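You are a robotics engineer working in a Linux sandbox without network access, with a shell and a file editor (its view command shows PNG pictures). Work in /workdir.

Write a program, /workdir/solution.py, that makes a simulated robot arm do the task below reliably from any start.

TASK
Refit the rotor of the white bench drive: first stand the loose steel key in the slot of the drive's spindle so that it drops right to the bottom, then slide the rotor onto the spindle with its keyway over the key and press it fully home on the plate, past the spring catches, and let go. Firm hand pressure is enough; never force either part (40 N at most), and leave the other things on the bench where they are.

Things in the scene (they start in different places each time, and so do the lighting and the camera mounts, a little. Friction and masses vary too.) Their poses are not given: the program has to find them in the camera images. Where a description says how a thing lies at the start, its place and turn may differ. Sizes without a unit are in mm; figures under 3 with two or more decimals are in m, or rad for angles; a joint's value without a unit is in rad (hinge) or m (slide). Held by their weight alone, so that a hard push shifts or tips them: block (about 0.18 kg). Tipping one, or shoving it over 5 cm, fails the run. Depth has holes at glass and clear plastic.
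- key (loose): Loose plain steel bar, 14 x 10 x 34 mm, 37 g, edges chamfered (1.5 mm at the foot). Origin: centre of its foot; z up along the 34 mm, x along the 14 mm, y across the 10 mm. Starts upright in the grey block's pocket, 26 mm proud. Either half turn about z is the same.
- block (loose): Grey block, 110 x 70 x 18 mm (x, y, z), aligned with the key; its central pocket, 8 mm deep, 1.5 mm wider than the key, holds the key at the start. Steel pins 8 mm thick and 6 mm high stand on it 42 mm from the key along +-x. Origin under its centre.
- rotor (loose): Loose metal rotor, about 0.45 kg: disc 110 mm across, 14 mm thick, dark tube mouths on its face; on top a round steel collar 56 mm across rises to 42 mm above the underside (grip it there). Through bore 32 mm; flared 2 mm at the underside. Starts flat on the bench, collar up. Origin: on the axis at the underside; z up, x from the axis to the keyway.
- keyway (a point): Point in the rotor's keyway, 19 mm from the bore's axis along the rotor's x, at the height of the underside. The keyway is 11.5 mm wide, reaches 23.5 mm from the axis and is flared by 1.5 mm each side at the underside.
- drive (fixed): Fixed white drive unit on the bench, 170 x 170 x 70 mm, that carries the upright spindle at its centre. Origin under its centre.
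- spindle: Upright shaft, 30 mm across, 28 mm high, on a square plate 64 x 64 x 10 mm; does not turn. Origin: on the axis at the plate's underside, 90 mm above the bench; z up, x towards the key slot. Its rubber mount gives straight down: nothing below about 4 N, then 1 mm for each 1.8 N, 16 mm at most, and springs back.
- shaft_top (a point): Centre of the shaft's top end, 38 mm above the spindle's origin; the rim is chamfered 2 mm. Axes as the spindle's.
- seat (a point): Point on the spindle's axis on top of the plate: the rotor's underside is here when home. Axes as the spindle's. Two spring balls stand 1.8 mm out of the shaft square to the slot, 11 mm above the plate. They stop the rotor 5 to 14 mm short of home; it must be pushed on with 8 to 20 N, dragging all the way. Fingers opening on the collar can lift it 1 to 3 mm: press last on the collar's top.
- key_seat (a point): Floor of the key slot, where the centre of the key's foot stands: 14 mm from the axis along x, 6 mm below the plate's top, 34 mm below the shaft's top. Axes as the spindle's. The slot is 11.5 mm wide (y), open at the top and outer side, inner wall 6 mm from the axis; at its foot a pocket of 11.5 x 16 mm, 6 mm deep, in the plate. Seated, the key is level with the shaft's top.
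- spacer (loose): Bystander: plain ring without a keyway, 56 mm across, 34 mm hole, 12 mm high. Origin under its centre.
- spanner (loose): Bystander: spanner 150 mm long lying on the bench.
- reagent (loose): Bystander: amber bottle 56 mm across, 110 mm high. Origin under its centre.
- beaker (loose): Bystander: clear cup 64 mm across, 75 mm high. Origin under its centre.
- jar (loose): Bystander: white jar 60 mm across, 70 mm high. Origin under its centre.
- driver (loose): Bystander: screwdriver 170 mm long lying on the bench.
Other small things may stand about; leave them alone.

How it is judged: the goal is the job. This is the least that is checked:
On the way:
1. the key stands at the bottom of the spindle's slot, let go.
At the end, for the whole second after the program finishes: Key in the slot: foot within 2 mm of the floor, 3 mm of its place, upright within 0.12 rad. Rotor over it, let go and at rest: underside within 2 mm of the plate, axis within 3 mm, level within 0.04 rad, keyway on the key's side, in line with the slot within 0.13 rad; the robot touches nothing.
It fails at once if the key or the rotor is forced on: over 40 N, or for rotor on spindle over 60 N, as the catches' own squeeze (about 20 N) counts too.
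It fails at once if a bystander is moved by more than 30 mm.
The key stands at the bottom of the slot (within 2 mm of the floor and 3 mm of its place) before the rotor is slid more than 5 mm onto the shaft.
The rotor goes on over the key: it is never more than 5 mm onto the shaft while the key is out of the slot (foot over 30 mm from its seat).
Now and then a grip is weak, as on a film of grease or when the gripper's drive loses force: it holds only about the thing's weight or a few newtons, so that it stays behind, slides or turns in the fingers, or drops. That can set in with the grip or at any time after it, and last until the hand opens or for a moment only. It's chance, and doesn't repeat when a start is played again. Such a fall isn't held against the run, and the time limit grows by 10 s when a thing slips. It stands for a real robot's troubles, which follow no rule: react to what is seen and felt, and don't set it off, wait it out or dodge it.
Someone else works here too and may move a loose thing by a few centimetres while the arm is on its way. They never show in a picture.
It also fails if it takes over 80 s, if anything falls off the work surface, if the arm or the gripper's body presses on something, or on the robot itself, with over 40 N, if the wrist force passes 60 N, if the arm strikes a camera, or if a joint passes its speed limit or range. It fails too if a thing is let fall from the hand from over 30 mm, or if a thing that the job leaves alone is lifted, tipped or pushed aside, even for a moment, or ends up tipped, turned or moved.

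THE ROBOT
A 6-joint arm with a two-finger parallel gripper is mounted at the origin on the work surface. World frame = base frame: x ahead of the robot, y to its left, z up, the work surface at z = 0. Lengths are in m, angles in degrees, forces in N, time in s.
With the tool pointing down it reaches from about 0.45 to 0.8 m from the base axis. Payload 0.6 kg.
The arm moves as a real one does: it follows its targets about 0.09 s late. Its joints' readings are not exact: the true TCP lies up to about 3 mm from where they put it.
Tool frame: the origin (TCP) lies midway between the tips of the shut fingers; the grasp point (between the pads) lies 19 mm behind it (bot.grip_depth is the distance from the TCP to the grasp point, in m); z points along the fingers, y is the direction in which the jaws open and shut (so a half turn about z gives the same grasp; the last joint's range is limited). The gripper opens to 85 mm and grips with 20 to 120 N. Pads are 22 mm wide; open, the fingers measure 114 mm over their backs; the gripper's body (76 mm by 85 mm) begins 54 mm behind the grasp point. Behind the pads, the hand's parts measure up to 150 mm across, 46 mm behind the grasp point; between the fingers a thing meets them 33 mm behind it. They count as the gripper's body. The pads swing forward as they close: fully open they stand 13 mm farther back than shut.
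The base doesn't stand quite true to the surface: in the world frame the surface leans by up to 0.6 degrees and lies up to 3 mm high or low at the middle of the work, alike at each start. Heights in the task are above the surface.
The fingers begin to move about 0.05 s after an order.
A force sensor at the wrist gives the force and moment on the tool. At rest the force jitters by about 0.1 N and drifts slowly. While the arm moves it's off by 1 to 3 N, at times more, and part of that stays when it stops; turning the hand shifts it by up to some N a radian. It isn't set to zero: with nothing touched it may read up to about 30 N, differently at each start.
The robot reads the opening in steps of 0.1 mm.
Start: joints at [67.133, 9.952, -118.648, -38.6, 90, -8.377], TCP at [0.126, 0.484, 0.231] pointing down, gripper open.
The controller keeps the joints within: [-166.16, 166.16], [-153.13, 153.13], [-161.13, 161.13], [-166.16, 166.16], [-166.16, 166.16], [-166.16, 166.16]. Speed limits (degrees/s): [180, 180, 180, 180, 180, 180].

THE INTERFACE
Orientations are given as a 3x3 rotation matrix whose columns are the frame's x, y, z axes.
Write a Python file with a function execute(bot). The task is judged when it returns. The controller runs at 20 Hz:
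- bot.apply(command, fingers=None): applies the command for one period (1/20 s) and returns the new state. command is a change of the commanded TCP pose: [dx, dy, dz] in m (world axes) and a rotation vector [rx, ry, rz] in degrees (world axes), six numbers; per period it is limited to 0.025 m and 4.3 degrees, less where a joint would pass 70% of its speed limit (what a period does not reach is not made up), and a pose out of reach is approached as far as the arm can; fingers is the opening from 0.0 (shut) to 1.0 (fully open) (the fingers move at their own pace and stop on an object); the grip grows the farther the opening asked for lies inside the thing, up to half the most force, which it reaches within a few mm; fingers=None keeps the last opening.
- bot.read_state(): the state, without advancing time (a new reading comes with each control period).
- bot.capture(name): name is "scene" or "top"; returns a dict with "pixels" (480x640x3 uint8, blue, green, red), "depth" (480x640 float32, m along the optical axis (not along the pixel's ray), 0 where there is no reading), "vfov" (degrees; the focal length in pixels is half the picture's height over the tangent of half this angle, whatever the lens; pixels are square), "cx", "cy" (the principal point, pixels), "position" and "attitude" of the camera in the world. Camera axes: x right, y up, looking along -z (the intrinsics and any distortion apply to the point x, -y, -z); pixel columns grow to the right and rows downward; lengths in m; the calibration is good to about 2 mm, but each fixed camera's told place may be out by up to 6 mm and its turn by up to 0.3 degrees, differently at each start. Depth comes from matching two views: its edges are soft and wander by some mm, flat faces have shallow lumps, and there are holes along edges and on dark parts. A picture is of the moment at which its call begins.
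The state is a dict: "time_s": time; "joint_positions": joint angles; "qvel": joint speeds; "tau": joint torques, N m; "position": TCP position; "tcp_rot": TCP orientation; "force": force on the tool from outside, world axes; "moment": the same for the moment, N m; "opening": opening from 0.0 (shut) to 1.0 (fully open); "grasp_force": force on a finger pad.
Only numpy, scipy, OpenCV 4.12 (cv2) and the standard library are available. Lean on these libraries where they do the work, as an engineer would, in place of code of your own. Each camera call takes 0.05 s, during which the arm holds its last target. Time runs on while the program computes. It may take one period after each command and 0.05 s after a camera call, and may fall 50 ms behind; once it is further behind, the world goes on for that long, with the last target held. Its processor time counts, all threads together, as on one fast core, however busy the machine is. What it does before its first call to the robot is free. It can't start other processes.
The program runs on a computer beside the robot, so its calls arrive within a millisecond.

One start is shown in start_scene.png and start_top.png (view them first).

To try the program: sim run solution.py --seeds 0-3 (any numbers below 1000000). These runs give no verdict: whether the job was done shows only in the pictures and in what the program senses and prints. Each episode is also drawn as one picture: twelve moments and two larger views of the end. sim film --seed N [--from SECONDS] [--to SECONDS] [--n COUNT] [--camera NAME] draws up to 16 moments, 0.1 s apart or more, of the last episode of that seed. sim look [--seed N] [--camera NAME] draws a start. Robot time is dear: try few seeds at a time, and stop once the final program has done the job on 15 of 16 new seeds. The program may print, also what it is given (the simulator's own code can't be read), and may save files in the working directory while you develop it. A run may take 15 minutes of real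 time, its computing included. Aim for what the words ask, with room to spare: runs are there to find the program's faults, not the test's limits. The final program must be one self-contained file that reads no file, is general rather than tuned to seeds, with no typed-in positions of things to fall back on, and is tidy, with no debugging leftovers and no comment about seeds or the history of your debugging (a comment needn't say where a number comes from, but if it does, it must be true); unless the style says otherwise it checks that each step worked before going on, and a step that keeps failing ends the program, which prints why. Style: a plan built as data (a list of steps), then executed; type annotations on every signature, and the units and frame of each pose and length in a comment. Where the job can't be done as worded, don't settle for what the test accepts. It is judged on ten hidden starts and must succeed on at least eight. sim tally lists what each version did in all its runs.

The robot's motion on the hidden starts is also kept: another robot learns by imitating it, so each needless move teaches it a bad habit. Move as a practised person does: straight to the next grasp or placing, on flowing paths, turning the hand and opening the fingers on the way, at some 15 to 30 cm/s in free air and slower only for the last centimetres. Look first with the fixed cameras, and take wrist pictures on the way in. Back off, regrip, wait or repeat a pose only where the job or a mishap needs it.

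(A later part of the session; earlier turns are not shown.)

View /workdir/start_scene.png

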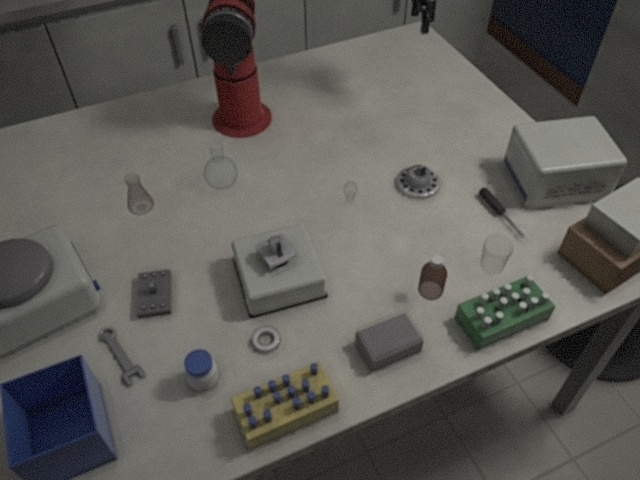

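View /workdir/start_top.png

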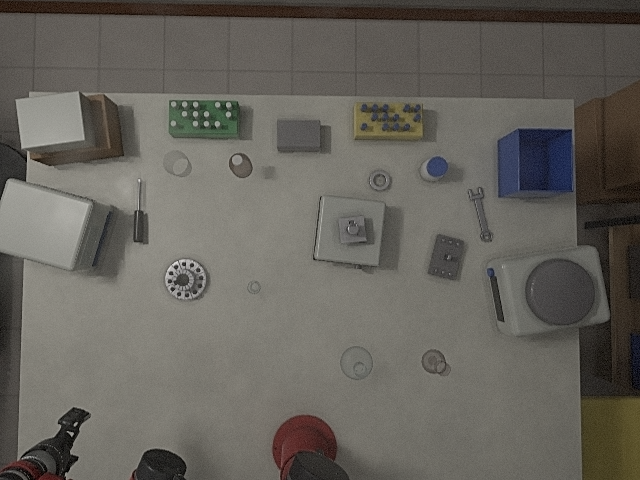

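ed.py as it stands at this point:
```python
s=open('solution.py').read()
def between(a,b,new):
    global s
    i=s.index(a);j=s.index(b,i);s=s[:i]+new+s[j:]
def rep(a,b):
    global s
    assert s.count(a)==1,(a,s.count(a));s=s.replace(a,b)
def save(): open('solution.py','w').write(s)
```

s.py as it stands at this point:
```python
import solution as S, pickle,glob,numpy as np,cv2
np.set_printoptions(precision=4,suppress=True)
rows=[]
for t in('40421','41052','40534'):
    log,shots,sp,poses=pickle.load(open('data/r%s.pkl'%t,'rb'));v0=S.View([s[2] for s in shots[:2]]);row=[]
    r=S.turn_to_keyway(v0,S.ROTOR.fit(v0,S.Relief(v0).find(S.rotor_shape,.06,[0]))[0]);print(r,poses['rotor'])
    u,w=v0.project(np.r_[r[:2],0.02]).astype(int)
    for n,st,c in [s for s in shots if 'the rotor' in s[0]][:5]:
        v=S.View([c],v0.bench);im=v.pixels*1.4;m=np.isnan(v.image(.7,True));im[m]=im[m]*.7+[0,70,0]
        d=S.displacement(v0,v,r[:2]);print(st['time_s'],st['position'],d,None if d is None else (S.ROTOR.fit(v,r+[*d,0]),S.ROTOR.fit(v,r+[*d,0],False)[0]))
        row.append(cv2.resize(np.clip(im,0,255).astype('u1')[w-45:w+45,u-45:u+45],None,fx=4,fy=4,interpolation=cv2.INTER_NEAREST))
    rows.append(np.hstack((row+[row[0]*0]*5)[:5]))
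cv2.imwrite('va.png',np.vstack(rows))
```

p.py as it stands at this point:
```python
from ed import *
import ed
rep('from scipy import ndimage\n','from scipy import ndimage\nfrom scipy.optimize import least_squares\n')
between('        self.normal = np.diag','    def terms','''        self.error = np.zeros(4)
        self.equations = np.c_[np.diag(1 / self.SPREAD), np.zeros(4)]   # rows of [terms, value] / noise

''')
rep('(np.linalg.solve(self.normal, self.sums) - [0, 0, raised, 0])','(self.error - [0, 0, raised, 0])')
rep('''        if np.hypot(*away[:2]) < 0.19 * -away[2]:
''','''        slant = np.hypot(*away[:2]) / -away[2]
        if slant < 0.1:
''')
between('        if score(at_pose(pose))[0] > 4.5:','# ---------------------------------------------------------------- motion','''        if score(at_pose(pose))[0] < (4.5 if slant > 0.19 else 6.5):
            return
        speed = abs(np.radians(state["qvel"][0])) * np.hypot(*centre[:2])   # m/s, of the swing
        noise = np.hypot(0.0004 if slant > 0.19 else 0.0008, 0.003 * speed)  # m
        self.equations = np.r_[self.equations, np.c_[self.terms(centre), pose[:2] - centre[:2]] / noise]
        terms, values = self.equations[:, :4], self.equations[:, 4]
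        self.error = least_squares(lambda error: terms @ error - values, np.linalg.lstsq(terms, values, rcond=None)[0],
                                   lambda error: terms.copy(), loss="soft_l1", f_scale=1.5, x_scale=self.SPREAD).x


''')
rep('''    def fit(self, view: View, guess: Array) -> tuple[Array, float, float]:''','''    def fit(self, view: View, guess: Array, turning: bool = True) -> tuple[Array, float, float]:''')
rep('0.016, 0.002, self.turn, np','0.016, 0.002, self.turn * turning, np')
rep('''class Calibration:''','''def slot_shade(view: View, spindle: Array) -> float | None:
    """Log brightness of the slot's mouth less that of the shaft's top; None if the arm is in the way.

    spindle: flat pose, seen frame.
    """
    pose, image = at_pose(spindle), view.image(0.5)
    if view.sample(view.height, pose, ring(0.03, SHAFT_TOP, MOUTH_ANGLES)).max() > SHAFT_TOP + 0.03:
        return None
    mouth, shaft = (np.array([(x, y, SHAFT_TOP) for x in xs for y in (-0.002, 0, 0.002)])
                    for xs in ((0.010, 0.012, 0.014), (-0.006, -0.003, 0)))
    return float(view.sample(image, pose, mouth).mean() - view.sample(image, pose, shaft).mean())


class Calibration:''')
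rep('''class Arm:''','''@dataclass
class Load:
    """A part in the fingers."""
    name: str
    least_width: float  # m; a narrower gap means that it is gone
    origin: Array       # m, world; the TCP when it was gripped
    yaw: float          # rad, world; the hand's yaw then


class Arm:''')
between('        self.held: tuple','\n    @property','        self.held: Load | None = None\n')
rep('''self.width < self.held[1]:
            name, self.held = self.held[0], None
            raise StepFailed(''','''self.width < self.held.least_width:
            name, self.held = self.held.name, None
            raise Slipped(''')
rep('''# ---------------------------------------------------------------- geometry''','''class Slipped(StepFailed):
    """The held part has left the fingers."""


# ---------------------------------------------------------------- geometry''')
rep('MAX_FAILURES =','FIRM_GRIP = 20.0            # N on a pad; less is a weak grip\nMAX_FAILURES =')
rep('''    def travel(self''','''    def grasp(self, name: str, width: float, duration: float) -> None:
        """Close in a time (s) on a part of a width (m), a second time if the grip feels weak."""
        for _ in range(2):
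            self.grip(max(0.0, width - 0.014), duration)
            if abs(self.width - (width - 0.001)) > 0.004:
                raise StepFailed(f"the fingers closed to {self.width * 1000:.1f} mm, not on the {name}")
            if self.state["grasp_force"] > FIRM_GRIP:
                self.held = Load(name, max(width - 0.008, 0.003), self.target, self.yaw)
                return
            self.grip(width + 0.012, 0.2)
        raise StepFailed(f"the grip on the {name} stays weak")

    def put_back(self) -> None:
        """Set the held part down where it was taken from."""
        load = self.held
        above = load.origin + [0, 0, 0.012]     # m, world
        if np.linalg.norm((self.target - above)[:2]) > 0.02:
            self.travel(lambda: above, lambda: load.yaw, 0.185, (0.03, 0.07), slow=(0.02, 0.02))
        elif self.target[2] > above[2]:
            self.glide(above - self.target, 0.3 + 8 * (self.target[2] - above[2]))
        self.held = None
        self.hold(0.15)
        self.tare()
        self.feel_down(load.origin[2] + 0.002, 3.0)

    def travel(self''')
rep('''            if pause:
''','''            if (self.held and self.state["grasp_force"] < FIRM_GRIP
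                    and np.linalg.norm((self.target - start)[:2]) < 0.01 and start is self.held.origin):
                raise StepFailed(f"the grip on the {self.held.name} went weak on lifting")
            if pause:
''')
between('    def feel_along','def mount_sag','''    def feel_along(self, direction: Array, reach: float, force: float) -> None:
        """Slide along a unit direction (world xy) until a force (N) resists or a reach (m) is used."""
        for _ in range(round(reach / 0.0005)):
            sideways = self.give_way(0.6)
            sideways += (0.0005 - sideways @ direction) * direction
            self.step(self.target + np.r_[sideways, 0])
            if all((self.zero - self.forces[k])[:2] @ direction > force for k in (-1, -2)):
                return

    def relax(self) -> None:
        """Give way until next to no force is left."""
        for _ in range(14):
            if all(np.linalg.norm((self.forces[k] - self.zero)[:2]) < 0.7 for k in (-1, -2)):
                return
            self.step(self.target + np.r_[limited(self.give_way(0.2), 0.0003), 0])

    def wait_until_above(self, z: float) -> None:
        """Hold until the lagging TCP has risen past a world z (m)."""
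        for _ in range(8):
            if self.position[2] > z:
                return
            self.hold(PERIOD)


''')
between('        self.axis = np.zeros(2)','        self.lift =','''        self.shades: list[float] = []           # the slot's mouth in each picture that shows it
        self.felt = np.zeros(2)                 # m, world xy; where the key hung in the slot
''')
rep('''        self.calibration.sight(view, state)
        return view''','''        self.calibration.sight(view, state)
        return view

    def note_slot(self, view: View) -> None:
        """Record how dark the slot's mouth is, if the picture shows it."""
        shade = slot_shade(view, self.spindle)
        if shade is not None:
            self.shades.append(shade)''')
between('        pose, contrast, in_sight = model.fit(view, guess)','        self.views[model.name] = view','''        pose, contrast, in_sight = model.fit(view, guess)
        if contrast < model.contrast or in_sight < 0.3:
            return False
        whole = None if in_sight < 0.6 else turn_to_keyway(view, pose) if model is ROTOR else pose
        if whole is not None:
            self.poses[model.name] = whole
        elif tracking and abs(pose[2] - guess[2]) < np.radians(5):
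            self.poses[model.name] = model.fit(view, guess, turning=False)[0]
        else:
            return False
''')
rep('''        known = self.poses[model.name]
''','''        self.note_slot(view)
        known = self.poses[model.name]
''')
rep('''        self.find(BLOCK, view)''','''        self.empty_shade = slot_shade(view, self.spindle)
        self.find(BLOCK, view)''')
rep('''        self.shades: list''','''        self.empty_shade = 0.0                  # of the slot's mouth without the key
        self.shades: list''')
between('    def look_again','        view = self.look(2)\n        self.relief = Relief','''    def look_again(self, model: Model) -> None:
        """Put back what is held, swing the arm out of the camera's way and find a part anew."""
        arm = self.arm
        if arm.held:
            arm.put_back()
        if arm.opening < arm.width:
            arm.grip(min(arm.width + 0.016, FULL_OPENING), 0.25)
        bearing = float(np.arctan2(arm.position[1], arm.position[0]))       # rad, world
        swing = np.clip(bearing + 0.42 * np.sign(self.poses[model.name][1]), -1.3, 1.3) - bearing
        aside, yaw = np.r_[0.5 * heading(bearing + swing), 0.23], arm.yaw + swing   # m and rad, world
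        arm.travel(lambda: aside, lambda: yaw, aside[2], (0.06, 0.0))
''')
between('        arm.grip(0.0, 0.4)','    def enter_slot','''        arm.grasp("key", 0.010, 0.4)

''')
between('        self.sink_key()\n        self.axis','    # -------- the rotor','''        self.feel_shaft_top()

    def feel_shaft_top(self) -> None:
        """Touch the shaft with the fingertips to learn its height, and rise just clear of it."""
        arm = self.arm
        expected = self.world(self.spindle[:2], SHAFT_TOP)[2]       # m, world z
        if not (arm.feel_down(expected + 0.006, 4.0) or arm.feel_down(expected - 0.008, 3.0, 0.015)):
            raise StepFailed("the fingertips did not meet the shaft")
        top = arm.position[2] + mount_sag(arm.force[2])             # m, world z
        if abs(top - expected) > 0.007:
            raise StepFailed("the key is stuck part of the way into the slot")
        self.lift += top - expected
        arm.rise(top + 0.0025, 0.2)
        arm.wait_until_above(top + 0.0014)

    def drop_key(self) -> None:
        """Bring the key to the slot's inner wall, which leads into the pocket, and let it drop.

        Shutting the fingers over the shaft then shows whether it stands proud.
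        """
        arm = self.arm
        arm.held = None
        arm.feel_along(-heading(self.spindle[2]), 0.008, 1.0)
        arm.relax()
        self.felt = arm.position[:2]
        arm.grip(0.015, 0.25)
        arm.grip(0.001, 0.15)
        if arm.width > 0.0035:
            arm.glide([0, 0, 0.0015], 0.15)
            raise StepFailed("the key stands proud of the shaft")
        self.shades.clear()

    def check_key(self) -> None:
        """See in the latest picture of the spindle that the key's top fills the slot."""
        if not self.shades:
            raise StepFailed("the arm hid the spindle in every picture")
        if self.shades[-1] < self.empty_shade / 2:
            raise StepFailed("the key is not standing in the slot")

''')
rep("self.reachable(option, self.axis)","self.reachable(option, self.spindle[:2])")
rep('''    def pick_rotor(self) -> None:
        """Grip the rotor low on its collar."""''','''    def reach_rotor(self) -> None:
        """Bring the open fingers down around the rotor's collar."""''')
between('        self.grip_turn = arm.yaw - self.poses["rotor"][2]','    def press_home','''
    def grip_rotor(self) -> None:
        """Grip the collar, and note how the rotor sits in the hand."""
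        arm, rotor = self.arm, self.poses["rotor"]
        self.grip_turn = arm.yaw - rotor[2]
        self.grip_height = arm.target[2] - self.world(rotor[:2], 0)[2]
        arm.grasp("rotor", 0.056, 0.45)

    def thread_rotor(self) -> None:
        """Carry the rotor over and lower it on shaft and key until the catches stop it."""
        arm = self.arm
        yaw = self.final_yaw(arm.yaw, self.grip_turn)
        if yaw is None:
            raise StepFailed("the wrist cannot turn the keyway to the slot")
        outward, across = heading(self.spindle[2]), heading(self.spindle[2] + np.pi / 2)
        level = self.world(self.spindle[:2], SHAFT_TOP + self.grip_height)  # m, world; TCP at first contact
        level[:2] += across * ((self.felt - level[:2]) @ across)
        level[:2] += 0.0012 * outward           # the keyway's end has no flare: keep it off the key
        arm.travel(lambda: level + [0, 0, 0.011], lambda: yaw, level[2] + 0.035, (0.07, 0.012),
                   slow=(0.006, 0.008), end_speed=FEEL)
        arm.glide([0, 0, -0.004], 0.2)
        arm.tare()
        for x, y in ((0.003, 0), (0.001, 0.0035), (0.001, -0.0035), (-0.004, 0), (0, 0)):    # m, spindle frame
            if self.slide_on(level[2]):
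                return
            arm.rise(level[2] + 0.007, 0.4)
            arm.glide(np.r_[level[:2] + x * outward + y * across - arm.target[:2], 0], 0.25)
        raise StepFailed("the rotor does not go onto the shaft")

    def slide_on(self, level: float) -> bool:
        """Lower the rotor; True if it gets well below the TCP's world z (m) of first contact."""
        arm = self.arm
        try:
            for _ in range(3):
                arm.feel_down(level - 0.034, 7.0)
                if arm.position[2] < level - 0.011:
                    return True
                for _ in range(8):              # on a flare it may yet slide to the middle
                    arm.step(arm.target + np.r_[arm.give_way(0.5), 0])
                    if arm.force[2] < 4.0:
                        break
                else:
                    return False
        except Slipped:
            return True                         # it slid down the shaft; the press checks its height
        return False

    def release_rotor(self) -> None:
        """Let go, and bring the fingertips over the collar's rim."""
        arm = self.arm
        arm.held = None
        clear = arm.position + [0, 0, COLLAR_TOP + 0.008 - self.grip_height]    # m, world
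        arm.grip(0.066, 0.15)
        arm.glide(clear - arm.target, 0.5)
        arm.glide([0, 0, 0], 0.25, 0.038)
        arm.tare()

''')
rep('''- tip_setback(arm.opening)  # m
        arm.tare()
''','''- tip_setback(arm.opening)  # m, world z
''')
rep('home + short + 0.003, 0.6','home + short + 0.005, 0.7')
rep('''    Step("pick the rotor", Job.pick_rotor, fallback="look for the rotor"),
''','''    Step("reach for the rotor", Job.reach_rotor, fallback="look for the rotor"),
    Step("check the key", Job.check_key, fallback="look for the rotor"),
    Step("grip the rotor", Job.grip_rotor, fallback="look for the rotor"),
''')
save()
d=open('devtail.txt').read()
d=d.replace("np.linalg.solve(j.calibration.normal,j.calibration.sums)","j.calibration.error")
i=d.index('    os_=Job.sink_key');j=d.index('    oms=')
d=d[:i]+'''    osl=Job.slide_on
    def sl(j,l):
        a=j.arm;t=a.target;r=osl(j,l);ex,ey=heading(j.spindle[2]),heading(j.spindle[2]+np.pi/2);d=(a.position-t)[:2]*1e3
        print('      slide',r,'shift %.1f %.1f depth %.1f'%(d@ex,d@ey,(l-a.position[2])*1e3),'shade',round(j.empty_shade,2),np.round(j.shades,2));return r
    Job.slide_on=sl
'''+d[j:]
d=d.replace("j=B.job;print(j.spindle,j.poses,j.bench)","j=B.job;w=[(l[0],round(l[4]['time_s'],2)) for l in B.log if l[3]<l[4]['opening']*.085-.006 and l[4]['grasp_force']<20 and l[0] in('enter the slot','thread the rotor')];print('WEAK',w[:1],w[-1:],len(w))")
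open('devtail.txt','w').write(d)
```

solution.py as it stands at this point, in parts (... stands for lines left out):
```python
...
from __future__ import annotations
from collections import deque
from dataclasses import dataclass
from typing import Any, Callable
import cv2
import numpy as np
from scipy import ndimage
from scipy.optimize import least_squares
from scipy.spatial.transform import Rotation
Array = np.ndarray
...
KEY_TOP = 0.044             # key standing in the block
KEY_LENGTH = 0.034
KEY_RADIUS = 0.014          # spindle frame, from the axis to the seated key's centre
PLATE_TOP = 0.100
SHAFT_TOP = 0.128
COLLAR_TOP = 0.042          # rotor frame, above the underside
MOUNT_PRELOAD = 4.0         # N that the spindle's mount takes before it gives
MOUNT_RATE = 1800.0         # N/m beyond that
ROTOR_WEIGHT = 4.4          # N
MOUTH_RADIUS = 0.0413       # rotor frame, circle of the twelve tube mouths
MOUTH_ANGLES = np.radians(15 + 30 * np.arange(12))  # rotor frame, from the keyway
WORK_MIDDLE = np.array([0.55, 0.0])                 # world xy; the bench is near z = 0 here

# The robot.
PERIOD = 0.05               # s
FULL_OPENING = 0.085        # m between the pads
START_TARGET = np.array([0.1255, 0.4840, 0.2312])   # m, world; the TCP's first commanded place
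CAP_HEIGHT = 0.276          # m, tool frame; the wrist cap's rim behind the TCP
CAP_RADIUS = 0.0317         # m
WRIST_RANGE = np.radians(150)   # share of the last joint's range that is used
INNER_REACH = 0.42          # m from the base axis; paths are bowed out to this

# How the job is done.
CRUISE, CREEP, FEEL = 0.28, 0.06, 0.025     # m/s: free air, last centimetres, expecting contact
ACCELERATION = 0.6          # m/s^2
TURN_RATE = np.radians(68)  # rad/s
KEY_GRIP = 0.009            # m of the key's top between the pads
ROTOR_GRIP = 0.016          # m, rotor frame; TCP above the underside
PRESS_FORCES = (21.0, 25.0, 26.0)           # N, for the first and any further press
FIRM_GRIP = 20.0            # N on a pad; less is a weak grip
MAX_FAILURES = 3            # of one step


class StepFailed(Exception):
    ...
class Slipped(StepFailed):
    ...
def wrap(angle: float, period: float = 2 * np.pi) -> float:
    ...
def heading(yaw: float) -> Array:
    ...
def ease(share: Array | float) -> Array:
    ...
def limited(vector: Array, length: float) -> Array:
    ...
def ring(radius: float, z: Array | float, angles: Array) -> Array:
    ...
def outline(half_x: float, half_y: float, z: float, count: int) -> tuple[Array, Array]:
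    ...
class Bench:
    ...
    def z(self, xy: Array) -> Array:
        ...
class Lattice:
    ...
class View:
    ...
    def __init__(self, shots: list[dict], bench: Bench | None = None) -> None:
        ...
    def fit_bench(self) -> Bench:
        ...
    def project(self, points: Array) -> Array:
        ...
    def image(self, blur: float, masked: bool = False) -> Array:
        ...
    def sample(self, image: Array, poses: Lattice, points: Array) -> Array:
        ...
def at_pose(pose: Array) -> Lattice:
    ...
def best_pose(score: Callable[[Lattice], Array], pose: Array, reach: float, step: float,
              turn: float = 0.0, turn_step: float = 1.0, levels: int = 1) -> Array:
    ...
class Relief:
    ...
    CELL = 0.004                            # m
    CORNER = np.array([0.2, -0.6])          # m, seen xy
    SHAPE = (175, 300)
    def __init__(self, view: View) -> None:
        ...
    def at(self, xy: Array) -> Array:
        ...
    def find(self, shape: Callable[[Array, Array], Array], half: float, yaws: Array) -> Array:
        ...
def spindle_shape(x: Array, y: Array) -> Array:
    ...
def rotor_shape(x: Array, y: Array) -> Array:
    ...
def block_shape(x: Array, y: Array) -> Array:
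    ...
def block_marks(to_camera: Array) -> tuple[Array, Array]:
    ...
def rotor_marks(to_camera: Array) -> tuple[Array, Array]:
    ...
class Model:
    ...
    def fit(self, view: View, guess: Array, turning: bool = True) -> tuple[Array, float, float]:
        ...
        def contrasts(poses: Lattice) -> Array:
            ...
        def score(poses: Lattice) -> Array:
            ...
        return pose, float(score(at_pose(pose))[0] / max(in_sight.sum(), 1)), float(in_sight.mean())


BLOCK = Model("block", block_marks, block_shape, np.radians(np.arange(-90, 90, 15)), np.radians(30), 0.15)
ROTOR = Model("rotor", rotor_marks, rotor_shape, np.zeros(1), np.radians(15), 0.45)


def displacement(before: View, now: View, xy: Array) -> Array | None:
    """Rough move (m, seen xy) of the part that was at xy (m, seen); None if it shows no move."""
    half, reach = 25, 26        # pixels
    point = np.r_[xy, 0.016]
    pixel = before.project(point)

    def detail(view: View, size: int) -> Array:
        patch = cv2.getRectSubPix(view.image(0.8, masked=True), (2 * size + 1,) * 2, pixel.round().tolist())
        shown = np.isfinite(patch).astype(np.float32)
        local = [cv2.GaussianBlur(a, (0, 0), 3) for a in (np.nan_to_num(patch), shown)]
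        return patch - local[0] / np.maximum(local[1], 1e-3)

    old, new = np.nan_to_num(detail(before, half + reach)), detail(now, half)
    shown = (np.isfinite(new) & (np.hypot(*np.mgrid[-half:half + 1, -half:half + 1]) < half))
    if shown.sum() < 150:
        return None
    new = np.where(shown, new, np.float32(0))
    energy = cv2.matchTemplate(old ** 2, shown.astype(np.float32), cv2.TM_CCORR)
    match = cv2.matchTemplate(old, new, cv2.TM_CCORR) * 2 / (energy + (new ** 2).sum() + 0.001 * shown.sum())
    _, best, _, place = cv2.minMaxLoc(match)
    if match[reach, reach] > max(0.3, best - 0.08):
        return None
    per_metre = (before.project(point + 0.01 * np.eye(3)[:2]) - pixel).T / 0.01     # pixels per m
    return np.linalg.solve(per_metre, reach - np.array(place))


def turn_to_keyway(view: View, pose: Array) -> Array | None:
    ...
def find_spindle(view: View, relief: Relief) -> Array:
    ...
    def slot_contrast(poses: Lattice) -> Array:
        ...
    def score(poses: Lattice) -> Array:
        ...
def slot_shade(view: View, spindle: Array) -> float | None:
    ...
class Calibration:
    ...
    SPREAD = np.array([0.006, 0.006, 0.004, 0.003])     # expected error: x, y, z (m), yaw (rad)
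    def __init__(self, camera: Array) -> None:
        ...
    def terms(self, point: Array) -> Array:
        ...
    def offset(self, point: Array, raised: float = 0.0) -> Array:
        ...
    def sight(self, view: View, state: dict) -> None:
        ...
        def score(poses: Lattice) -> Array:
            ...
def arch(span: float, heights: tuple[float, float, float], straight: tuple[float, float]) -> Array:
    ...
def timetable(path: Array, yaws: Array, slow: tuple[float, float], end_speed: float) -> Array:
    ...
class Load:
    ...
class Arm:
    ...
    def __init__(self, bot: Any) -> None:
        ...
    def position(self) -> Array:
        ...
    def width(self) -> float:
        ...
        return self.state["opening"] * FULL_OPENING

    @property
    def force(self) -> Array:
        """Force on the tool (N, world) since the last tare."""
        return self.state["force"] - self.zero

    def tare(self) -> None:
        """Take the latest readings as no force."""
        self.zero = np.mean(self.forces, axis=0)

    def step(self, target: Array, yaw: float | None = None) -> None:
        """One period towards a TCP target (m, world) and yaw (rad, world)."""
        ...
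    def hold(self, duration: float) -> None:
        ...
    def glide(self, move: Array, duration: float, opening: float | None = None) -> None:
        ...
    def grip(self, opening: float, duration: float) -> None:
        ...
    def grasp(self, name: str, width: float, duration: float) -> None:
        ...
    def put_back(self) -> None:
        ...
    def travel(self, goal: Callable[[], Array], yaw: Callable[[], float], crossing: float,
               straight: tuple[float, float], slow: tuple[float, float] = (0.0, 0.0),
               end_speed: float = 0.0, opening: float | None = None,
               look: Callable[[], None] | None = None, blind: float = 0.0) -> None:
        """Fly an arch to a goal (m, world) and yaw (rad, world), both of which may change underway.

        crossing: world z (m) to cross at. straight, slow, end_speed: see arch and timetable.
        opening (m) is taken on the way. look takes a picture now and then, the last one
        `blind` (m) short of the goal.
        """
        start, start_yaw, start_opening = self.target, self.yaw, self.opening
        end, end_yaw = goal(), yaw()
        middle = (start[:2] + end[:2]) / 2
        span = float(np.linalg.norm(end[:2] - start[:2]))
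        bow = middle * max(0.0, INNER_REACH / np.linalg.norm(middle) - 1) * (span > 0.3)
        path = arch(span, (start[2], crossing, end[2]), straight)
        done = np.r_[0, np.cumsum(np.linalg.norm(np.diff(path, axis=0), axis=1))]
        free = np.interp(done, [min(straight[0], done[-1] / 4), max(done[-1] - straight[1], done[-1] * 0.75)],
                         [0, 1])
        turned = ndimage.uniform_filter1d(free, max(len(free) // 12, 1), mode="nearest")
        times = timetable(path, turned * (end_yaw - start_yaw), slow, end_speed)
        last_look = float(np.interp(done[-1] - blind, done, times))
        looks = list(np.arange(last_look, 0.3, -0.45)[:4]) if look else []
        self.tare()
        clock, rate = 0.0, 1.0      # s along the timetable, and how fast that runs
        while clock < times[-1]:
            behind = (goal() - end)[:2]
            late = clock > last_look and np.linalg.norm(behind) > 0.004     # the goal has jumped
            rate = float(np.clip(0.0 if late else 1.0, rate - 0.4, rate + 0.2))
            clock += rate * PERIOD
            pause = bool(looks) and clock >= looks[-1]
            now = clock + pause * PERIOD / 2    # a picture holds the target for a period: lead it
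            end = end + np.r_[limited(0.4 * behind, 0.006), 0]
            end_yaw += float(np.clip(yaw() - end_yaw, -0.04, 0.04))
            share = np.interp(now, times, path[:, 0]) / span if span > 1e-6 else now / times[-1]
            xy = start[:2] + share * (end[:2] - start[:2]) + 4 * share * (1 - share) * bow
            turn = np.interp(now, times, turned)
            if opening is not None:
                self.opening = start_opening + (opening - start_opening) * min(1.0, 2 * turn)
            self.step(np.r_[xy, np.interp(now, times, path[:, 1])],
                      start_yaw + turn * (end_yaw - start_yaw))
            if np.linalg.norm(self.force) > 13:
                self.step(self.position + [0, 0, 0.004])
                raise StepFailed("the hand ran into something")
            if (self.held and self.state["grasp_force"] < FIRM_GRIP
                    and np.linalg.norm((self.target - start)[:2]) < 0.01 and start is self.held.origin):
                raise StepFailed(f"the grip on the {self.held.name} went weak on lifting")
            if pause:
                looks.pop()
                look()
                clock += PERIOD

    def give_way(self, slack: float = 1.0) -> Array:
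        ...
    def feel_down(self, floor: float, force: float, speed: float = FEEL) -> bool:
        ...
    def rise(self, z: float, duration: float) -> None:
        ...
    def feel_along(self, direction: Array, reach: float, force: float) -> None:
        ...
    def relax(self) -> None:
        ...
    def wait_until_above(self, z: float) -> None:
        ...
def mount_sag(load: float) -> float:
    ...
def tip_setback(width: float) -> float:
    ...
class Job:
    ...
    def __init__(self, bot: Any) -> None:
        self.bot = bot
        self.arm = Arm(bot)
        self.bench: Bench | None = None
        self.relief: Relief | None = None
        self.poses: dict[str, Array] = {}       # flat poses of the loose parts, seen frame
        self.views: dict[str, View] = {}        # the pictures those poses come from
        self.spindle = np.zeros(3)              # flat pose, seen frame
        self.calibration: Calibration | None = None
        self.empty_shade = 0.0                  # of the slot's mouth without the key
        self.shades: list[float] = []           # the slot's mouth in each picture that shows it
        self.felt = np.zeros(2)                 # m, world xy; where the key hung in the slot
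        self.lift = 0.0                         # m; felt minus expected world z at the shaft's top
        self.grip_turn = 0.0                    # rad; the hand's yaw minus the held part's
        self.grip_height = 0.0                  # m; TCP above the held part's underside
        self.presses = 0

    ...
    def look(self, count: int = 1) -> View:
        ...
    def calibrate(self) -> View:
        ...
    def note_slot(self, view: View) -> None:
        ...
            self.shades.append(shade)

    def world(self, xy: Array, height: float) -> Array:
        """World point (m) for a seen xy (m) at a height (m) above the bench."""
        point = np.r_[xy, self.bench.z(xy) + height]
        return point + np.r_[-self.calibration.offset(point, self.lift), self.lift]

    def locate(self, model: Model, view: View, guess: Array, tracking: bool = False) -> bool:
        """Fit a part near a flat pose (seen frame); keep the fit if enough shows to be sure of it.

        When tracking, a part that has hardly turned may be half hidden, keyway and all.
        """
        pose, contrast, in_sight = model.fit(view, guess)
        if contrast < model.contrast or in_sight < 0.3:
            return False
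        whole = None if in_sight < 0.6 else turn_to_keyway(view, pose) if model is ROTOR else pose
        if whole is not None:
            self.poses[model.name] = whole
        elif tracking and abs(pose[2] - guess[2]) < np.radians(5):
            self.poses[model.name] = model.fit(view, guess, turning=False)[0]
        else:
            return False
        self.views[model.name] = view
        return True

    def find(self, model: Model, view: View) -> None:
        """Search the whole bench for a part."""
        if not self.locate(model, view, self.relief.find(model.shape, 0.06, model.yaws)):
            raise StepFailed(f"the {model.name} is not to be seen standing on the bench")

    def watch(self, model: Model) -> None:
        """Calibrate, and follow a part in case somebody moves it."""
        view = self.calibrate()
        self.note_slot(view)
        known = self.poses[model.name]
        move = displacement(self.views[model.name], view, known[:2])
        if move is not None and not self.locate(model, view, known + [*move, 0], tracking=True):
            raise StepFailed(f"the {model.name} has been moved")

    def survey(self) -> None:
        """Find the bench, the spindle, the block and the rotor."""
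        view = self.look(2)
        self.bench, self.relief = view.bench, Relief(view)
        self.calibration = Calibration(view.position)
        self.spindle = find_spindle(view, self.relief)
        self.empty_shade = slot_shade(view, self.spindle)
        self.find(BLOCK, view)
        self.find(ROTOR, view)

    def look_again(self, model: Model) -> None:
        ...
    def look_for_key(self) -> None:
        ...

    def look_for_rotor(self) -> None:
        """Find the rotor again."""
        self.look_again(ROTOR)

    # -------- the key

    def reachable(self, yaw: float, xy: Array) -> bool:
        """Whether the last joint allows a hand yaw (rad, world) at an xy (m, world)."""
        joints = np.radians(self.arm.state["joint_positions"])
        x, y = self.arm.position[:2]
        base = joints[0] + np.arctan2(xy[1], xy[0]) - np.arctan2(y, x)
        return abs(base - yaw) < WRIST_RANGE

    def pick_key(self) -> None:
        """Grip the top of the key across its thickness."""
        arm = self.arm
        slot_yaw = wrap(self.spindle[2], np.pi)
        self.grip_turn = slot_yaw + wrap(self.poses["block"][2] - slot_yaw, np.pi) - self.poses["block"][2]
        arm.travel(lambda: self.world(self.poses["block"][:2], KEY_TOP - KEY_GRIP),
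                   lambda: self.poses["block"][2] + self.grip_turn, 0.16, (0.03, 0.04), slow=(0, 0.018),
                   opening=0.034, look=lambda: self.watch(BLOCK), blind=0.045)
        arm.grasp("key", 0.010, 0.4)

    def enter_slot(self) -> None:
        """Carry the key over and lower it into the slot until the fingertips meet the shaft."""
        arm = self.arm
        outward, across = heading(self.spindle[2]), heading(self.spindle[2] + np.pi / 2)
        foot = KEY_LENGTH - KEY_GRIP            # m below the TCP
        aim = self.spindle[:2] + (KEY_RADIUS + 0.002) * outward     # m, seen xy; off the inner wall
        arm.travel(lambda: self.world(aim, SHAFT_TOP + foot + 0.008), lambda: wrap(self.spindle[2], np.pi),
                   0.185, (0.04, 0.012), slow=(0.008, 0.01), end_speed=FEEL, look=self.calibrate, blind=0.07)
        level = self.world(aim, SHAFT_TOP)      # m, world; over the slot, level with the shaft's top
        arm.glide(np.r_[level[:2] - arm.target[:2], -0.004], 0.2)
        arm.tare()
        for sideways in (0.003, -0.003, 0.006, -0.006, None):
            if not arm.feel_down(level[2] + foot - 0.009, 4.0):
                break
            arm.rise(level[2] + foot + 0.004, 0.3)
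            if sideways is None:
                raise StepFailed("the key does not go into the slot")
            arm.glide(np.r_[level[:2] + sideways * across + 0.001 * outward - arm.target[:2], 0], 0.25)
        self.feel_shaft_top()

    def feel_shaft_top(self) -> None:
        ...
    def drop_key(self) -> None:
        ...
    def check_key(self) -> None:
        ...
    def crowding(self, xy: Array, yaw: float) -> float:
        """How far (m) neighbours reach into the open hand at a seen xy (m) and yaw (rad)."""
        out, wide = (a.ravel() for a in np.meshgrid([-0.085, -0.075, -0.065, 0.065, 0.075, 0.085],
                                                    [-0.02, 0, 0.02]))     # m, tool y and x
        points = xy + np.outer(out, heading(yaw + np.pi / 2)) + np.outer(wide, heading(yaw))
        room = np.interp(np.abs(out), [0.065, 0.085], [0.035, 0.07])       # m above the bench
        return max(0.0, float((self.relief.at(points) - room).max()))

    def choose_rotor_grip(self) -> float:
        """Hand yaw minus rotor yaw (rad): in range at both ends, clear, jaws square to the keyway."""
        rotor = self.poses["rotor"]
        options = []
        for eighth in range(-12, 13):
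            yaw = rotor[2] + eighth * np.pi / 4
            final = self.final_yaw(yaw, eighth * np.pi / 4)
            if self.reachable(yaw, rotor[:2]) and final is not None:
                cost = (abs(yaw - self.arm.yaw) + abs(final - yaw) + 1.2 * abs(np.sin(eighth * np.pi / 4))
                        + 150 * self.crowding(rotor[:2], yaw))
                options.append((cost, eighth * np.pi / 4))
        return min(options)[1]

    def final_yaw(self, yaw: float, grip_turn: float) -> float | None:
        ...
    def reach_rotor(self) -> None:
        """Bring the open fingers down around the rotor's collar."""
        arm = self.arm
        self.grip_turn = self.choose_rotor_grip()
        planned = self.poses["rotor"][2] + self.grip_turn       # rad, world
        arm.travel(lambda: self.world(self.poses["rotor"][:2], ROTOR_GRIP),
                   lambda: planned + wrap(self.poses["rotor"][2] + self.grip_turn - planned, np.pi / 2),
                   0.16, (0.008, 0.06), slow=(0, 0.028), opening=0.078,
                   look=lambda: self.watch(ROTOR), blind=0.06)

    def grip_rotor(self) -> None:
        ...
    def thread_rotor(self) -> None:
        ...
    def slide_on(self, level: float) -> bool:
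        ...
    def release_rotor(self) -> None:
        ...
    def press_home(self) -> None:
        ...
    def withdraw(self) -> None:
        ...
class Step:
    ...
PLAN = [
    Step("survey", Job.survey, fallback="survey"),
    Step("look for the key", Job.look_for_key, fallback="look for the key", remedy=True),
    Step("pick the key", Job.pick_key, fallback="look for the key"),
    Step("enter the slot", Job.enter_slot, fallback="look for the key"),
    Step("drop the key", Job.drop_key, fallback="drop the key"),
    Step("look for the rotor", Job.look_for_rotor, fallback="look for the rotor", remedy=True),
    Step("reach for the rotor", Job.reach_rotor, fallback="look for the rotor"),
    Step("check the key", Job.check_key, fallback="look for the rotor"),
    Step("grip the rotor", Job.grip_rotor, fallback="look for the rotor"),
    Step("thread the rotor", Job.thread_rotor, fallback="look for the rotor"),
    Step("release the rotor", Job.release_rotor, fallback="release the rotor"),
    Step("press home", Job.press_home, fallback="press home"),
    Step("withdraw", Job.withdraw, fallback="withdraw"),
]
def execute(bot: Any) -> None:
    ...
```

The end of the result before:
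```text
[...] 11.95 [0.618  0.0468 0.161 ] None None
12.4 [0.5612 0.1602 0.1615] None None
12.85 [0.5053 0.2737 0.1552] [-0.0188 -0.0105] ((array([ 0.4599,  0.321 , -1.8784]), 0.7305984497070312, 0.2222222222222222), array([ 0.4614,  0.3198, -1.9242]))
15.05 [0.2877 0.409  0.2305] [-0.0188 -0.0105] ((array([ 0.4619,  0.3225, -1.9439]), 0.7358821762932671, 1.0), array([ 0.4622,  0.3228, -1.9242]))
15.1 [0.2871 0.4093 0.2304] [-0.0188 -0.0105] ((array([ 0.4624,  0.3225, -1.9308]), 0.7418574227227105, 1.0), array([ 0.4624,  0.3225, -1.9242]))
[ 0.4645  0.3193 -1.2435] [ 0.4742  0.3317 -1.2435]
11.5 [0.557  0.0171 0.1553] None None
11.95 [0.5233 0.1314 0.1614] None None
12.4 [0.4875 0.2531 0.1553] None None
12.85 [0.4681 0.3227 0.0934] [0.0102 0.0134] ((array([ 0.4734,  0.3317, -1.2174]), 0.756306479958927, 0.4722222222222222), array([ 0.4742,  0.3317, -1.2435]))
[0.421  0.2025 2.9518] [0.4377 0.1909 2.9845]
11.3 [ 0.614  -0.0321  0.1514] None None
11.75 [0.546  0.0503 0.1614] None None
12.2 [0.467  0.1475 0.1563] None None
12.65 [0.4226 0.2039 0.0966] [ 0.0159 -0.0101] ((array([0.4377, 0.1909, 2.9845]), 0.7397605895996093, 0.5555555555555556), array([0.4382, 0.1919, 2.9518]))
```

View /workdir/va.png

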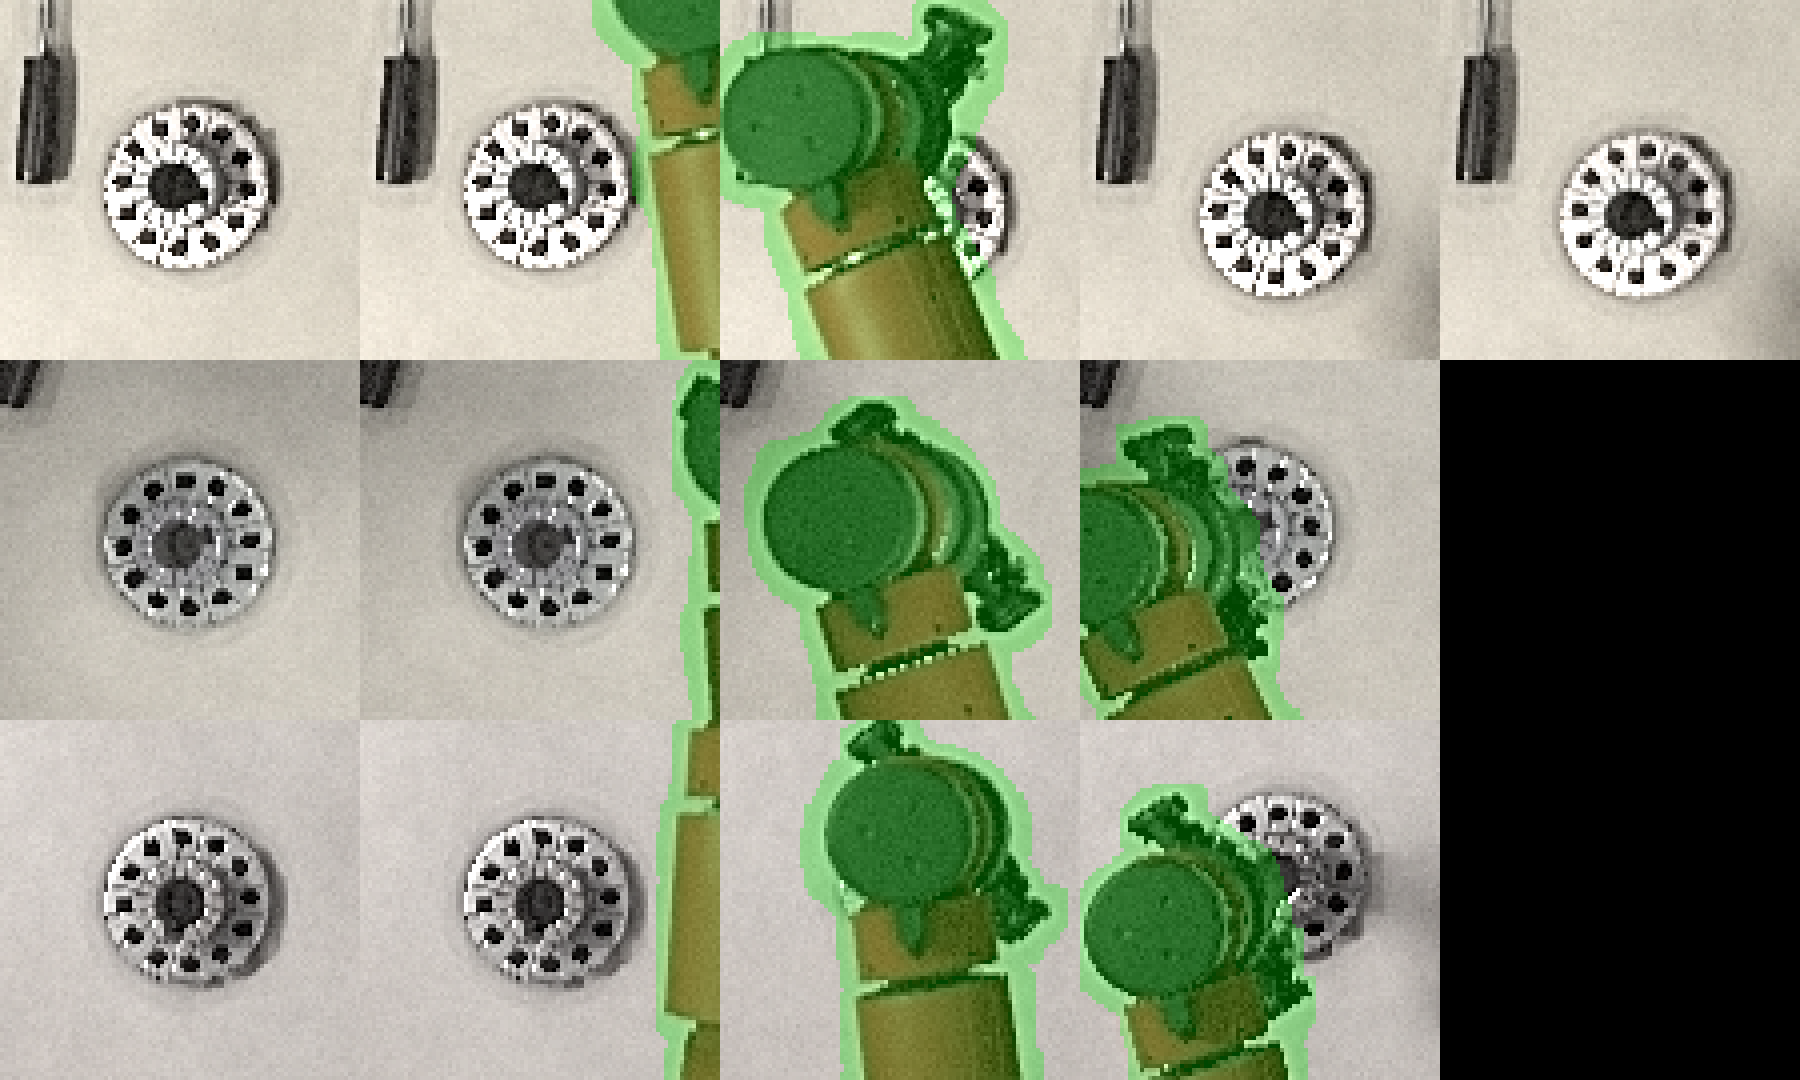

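```bash
cd /workdir; cat > p.py <<'E'
from ed import *
between('def displacement','    half, reach =','''def displacement(before: View, now: View, xy: Array) -> tuple[Array, float] | None:
    """Move (m, seen xy) of the part that was at xy (m, seen), and how alike (0..1) it looks there.

    None if the picture shows no move.
    """
''')
rep('''    return np.linalg.solve(per_metre, reach - np.array(place))''','''    peak = cv2.getRectSubPix(match, (3, 3), place)
    fraction = [(c - a) / max(2 * (2 * b - a - c), 1e-6) for a, b, c in (peak[1], peak[:, 1])]
    return np.linalg.solve(per_metre, reach - np.add(place, np.clip(fraction, -0.5, 0.5))), best''')
rep("guess: Array, turning: bool = True)","guess: Array)");rep("self.turn * turning","self.turn")
between('    if view.sample(view.height, pose, ring','    mouth, shaft','''    heights = np.where(view.depth > 0, view.height, np.float32(0))
    around = np.vstack([ring(radius, SHAFT_TOP, MOUTH_ANGLES) for radius in (0.015, 0.03, 0.045)])
    if (view.sample(heights, pose, around) > SHAFT_TOP + 0.03).sum() > 1:
        return None
''')
between('    def locate(','    def find(self, model','''    def locate(self, model: Model, view: View, guess: Array) -> bool:
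        """Fit a part near a flat pose (seen frame); keep the fit if enough shows to be sure of it."""
        pose, contrast, in_sight = model.fit(view, guess)
        if contrast < model.contrast or in_sight < 0.7:
            return False
        pose = turn_to_keyway(view, pose) if model is ROTOR else pose
        if pose is not None:
            self.poses[model.name], self.sightings[model.name] = pose, (view, pose)
        return pose is not None

''')
between('    def watch(','    def survey','''    def watch(self, model: Model, last: bool) -> None:
        """Calibrate, and follow a part in case somebody moves it; by the last look that must be sure."""
        view = self.calibrate()
        self.note_slot(view)
        before, pose = self.sightings[model.name]
        moved = displacement(before, view, pose[:2])
        if moved is None:
            return
        shifted, likeness = pose + [*moved[0], 0], moved[1]
        if self.locate(model, view, shifted):
            return
        if likeness > 0.6:
            self.poses[model.name] = shifted
        elif last:
            raise StepFailed(f"the {model.name} has been moved")

''')
between('        self.views: dict','        self.spindle = np.zeros','        self.sightings: dict[str, tuple[View, Array]] = {}  # last clear picture and pose of each\n')
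rep("look: Callable[[], None] | None","look: Callable[[bool], Any] | None")
rep("look takes a picture now and then, the last one\n        `blind` (m) short of the goal.","look takes a picture now and then, and is told when it is\n        the last one, which comes `blind` (m) short of the goal.")
rep("                look()\n","                look(not looks)\n")
rep("look=lambda: self.watch(BLOCK)","look=lambda last: self.watch(BLOCK, last)")
rep("look=lambda: self.watch(ROTOR)","look=lambda last: self.watch(ROTOR, last)")
rep("look=self.calibrate,","look=lambda last: self.calibrate(),")
rep("WRIST_RANGE = np.radians(150)   # share of the last joint's range that is used","WRIST_RANGE = np.radians(162)   # rad to either side; the part of the last joint's range that is used")
between('    def reachable','    def pick_key','')
rep('''    def tare(self)''','''    def wrist_room(self, yaw: float, xy: Array) -> float:
        """Range (rad) that the last joint has left with the hand at a yaw (rad) and xy (m), world."""
        base = np.radians(self.state["joint_positions"][0])
        sideways = self.position[:2] @ heading(base + np.pi / 2)        # m, TCP beside the arm's plane
        base = np.arctan2(xy[1], xy[0]) - np.arcsin(sideways / np.hypot(*xy))
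        return float(WRIST_RANGE - abs(base - yaw))

    def tare(self)''')
between('    def choose_rotor_grip','    def reach_rotor','''    def choose_rotor_grip(self) -> tuple[float, float]:
        """Hand yaws (rad, world) to grip the rotor with and to put it on with.

        Both are in the wrist's range; little turning, a clear hand and jaws square to the keyway
        are preferred.
        """
        arm, rotor = self.arm, self.poses["rotor"]
        options = []
        for turn in np.arange(-12, 13) * np.pi / 4:
            first = rotor[2] + turn
            nearest = first + wrap(self.spindle[2] - rotor[2])
            for second in (nearest, nearest - np.sign(nearest - first) * 2 * np.pi):
                if min(arm.wrist_room(first, rotor[:2]), arm.wrist_room(second, self.spindle[:2])) > 0.12:
                    cost = (abs(first - arm.yaw) + abs(second - first) + 1.2 * abs(np.sin(turn))
                            + 150 * self.crowding(rotor[:2], first))
                    options.append((cost, first, second))
        return min(options)[1:]

''')
between('        self.grip_turn = self.choose_rotor_grip()','                   0.16, (0.008','''        yaw, self.placing_yaw = self.choose_rotor_grip()
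        planned = self.poses["rotor"][2]        # rad, seen frame
        arm.travel(lambda: self.world(self.poses["rotor"][:2], ROTOR_GRIP),
                   lambda: yaw + wrap(self.poses["rotor"][2] - planned, np.pi / 4),
''')
rep('''look=lambda last: self.watch(ROTOR, last), blind=0.06)
''','''look=lambda last: self.watch(ROTOR, last), blind=0.06)
        self.placing_yaw += wrap(arm.yaw - yaw - (self.poses["rotor"][2] - planned))
''')
rep('''        self.grip_turn = arm.yaw - rotor[2]
''','')
rep('''        yaw = self.final_yaw(arm.yaw, self.grip_turn)
        if yaw is None:
''','''        if arm.wrist_room(self.placing_yaw, self.spindle[:2]) < 0:
''')
rep("0.011], lambda: yaw, level","0.011], lambda: self.placing_yaw, level")
between('        self.grip_turn = 0.0','        self.grip_height = 0.0','        self.placing_yaw = 0.0                  # rad, world; hand yaw that puts the keyway on the slot\n')
rep("self.grip_turn = slot_yaw +","turn = slot_yaw +");rep("+ self.grip_turn, 0.16","+ turn, 0.16")
rep('KEY_GRIP = 0.009 ','KEY_GRIP = 0.011 ')
between('''            if all((self.zero - self.forces''','    def relax','''            if -self.force[:2] @ direction > force:
                back = (self.position - self.target)[:2] @ direction - 0.0007   # m along the direction
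                self.step(self.target + np.r_[back * direction, 0])
                return

''')
rep("until a force (N) resists or a reach (m) is used.\"\"\"","for up to a reach (m).\n\n        Where a force (N) resists, stop just clear of it.\n        \"\"\"")
rep('''        arm.held = None
        arm.feel_along(-heading(self.spindle[2]), 0.008, 1.0)
        arm.relax()
''','''        if arm.width > 0.0035:                  # else it has slid out of the fingers already
            arm.feel_along(-heading(self.spindle[2]), 0.008, 1.3)
            arm.relax()
''')
rep('''        arm.tare()
        for sideways in''','''        arm.tare()
        arm.held = None                         # from here a slip leads into the slot, which is checked
        for sideways in''')
rep('''            arm.rise(level[2] + foot + 0.004, 0.3)
            if sideways is None:
''','''            arm.rise(arm.position[2] + 0.005, 0.3)
            if sideways is None:
                arm.held = load
''')
rep("        arm.held = None                         # from here","        load, arm.held = arm.held, None         # from here")
rep("arm.rise(level[2] + 0.007, 0.4)","arm.rise(max(level[2] + 0.006, arm.position[2] + 0.009), 0.4)")
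save()
d=open('devtail.txt').read()
d=d.replace("B.shots,j.spindle","B.shots[:14]+B.shots[14:][-6:],j.spindle")
open('devtail.txt','w').write(d)
E
python3 p.py; cat > s.py <<'E'
import solution as S, pickle,glob,numpy as np,cv2
np.set_printoptions(precision=4,suppress=True,linewidth=200)
for fn in sorted(glob.glob('data/r*')):
    try: log,shots,sp,poses=pickle.load(open(fn,'rb'))
    except Exception: continue
    v0=S.View([s[2] for s in shots[:2]]);R=S.Relief(v0)
    r=S.turn_to_keyway(v0,S.ROTOR.fit(v0,R.find(S.rotor_shape,.06,[0]))[0]);b=S.BLOCK.fit(v0,R.find(S.block_shape,.06,S.BLOCK.yaws))[0]
    def bump(v):
        R=S.Relief(v);a=np.arange(12)*np.pi/6
        return round(1e3*(R.at(b[:2]+np.vstack([S.ring(q,0,a)[:,:2] for q in(0,.004,.008,.012)])).max()-np.median(R.at(b[:2]+S.ring(.026,0,a)[:,:2]))),1)
    V=[(n,S.View([c],v0.bench)) for n,st,c in shots[2:-1]]
    print(fn,'bump',bump(v0),bump(V[-1][1]),'shade',round(S.slot_shade(v0,sp),2),[None if (x:=S.slot_shade(v,sp)) is None else round(x,2) for n,v in V if 'the rotor' in n][:4],[S.displacement(v0,v,r[:2]) for n,v in V if 'the rotor' in n][2:5])
E
python3 s.py
```

```text
data/r05539.pkl bump 16.4 2.4 shade -0.7 [None, 0.09, 0.08] [None]
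data/r11879.pkl bump 15.4 1.0 shade -0.75 [0.05, 0.06, 0.03] [None]
data/r14338.pkl bump 16.1 -0.5 shade -0.43 [None, 0.12, 0.18, 0.14] [None, None]
data/r18873.pkl bump 16.8 0.2 shade -0.39 [None, -0.06, -0.07, -0.08] [None, None, None]
data/r27882.pkl bump 15.7 5.1 shade -0.85 [None, 0.01, -0.0, 0.0] [None, None]
Traceback (most recent call last):
  File "/workdir/s.py", line 12, in <module>
    print(fn,'bump',bump(v0),bump(V[-1][1]),'shade',round(S.slot_shade(v0,sp),2),[None if (x:=S.slot_shade(v,sp)) is None else round(x,2) for n,v in V if 'the rotor' in n][:4],[S.displacement(v0,v,r[:2]) for n,v in V if 'the rotor' in n][2:5])
                                                                                                                                                                                 ~~~~~~~~~~~~~~^^^^^^^^^^^^
  File "/workdir/solution.py", line 332, in displacement
    peak = cv2.getRectSubPix(match, (3, 3), place)
cv2.error: OpenCV(4.12.0) /io/opencv/modules/imgproc/src/samplers.cpp:420: error: (-210:Unsupported format or combination of formats) Unsupported combination of input and output formats in function 'getRectSubPix'
```

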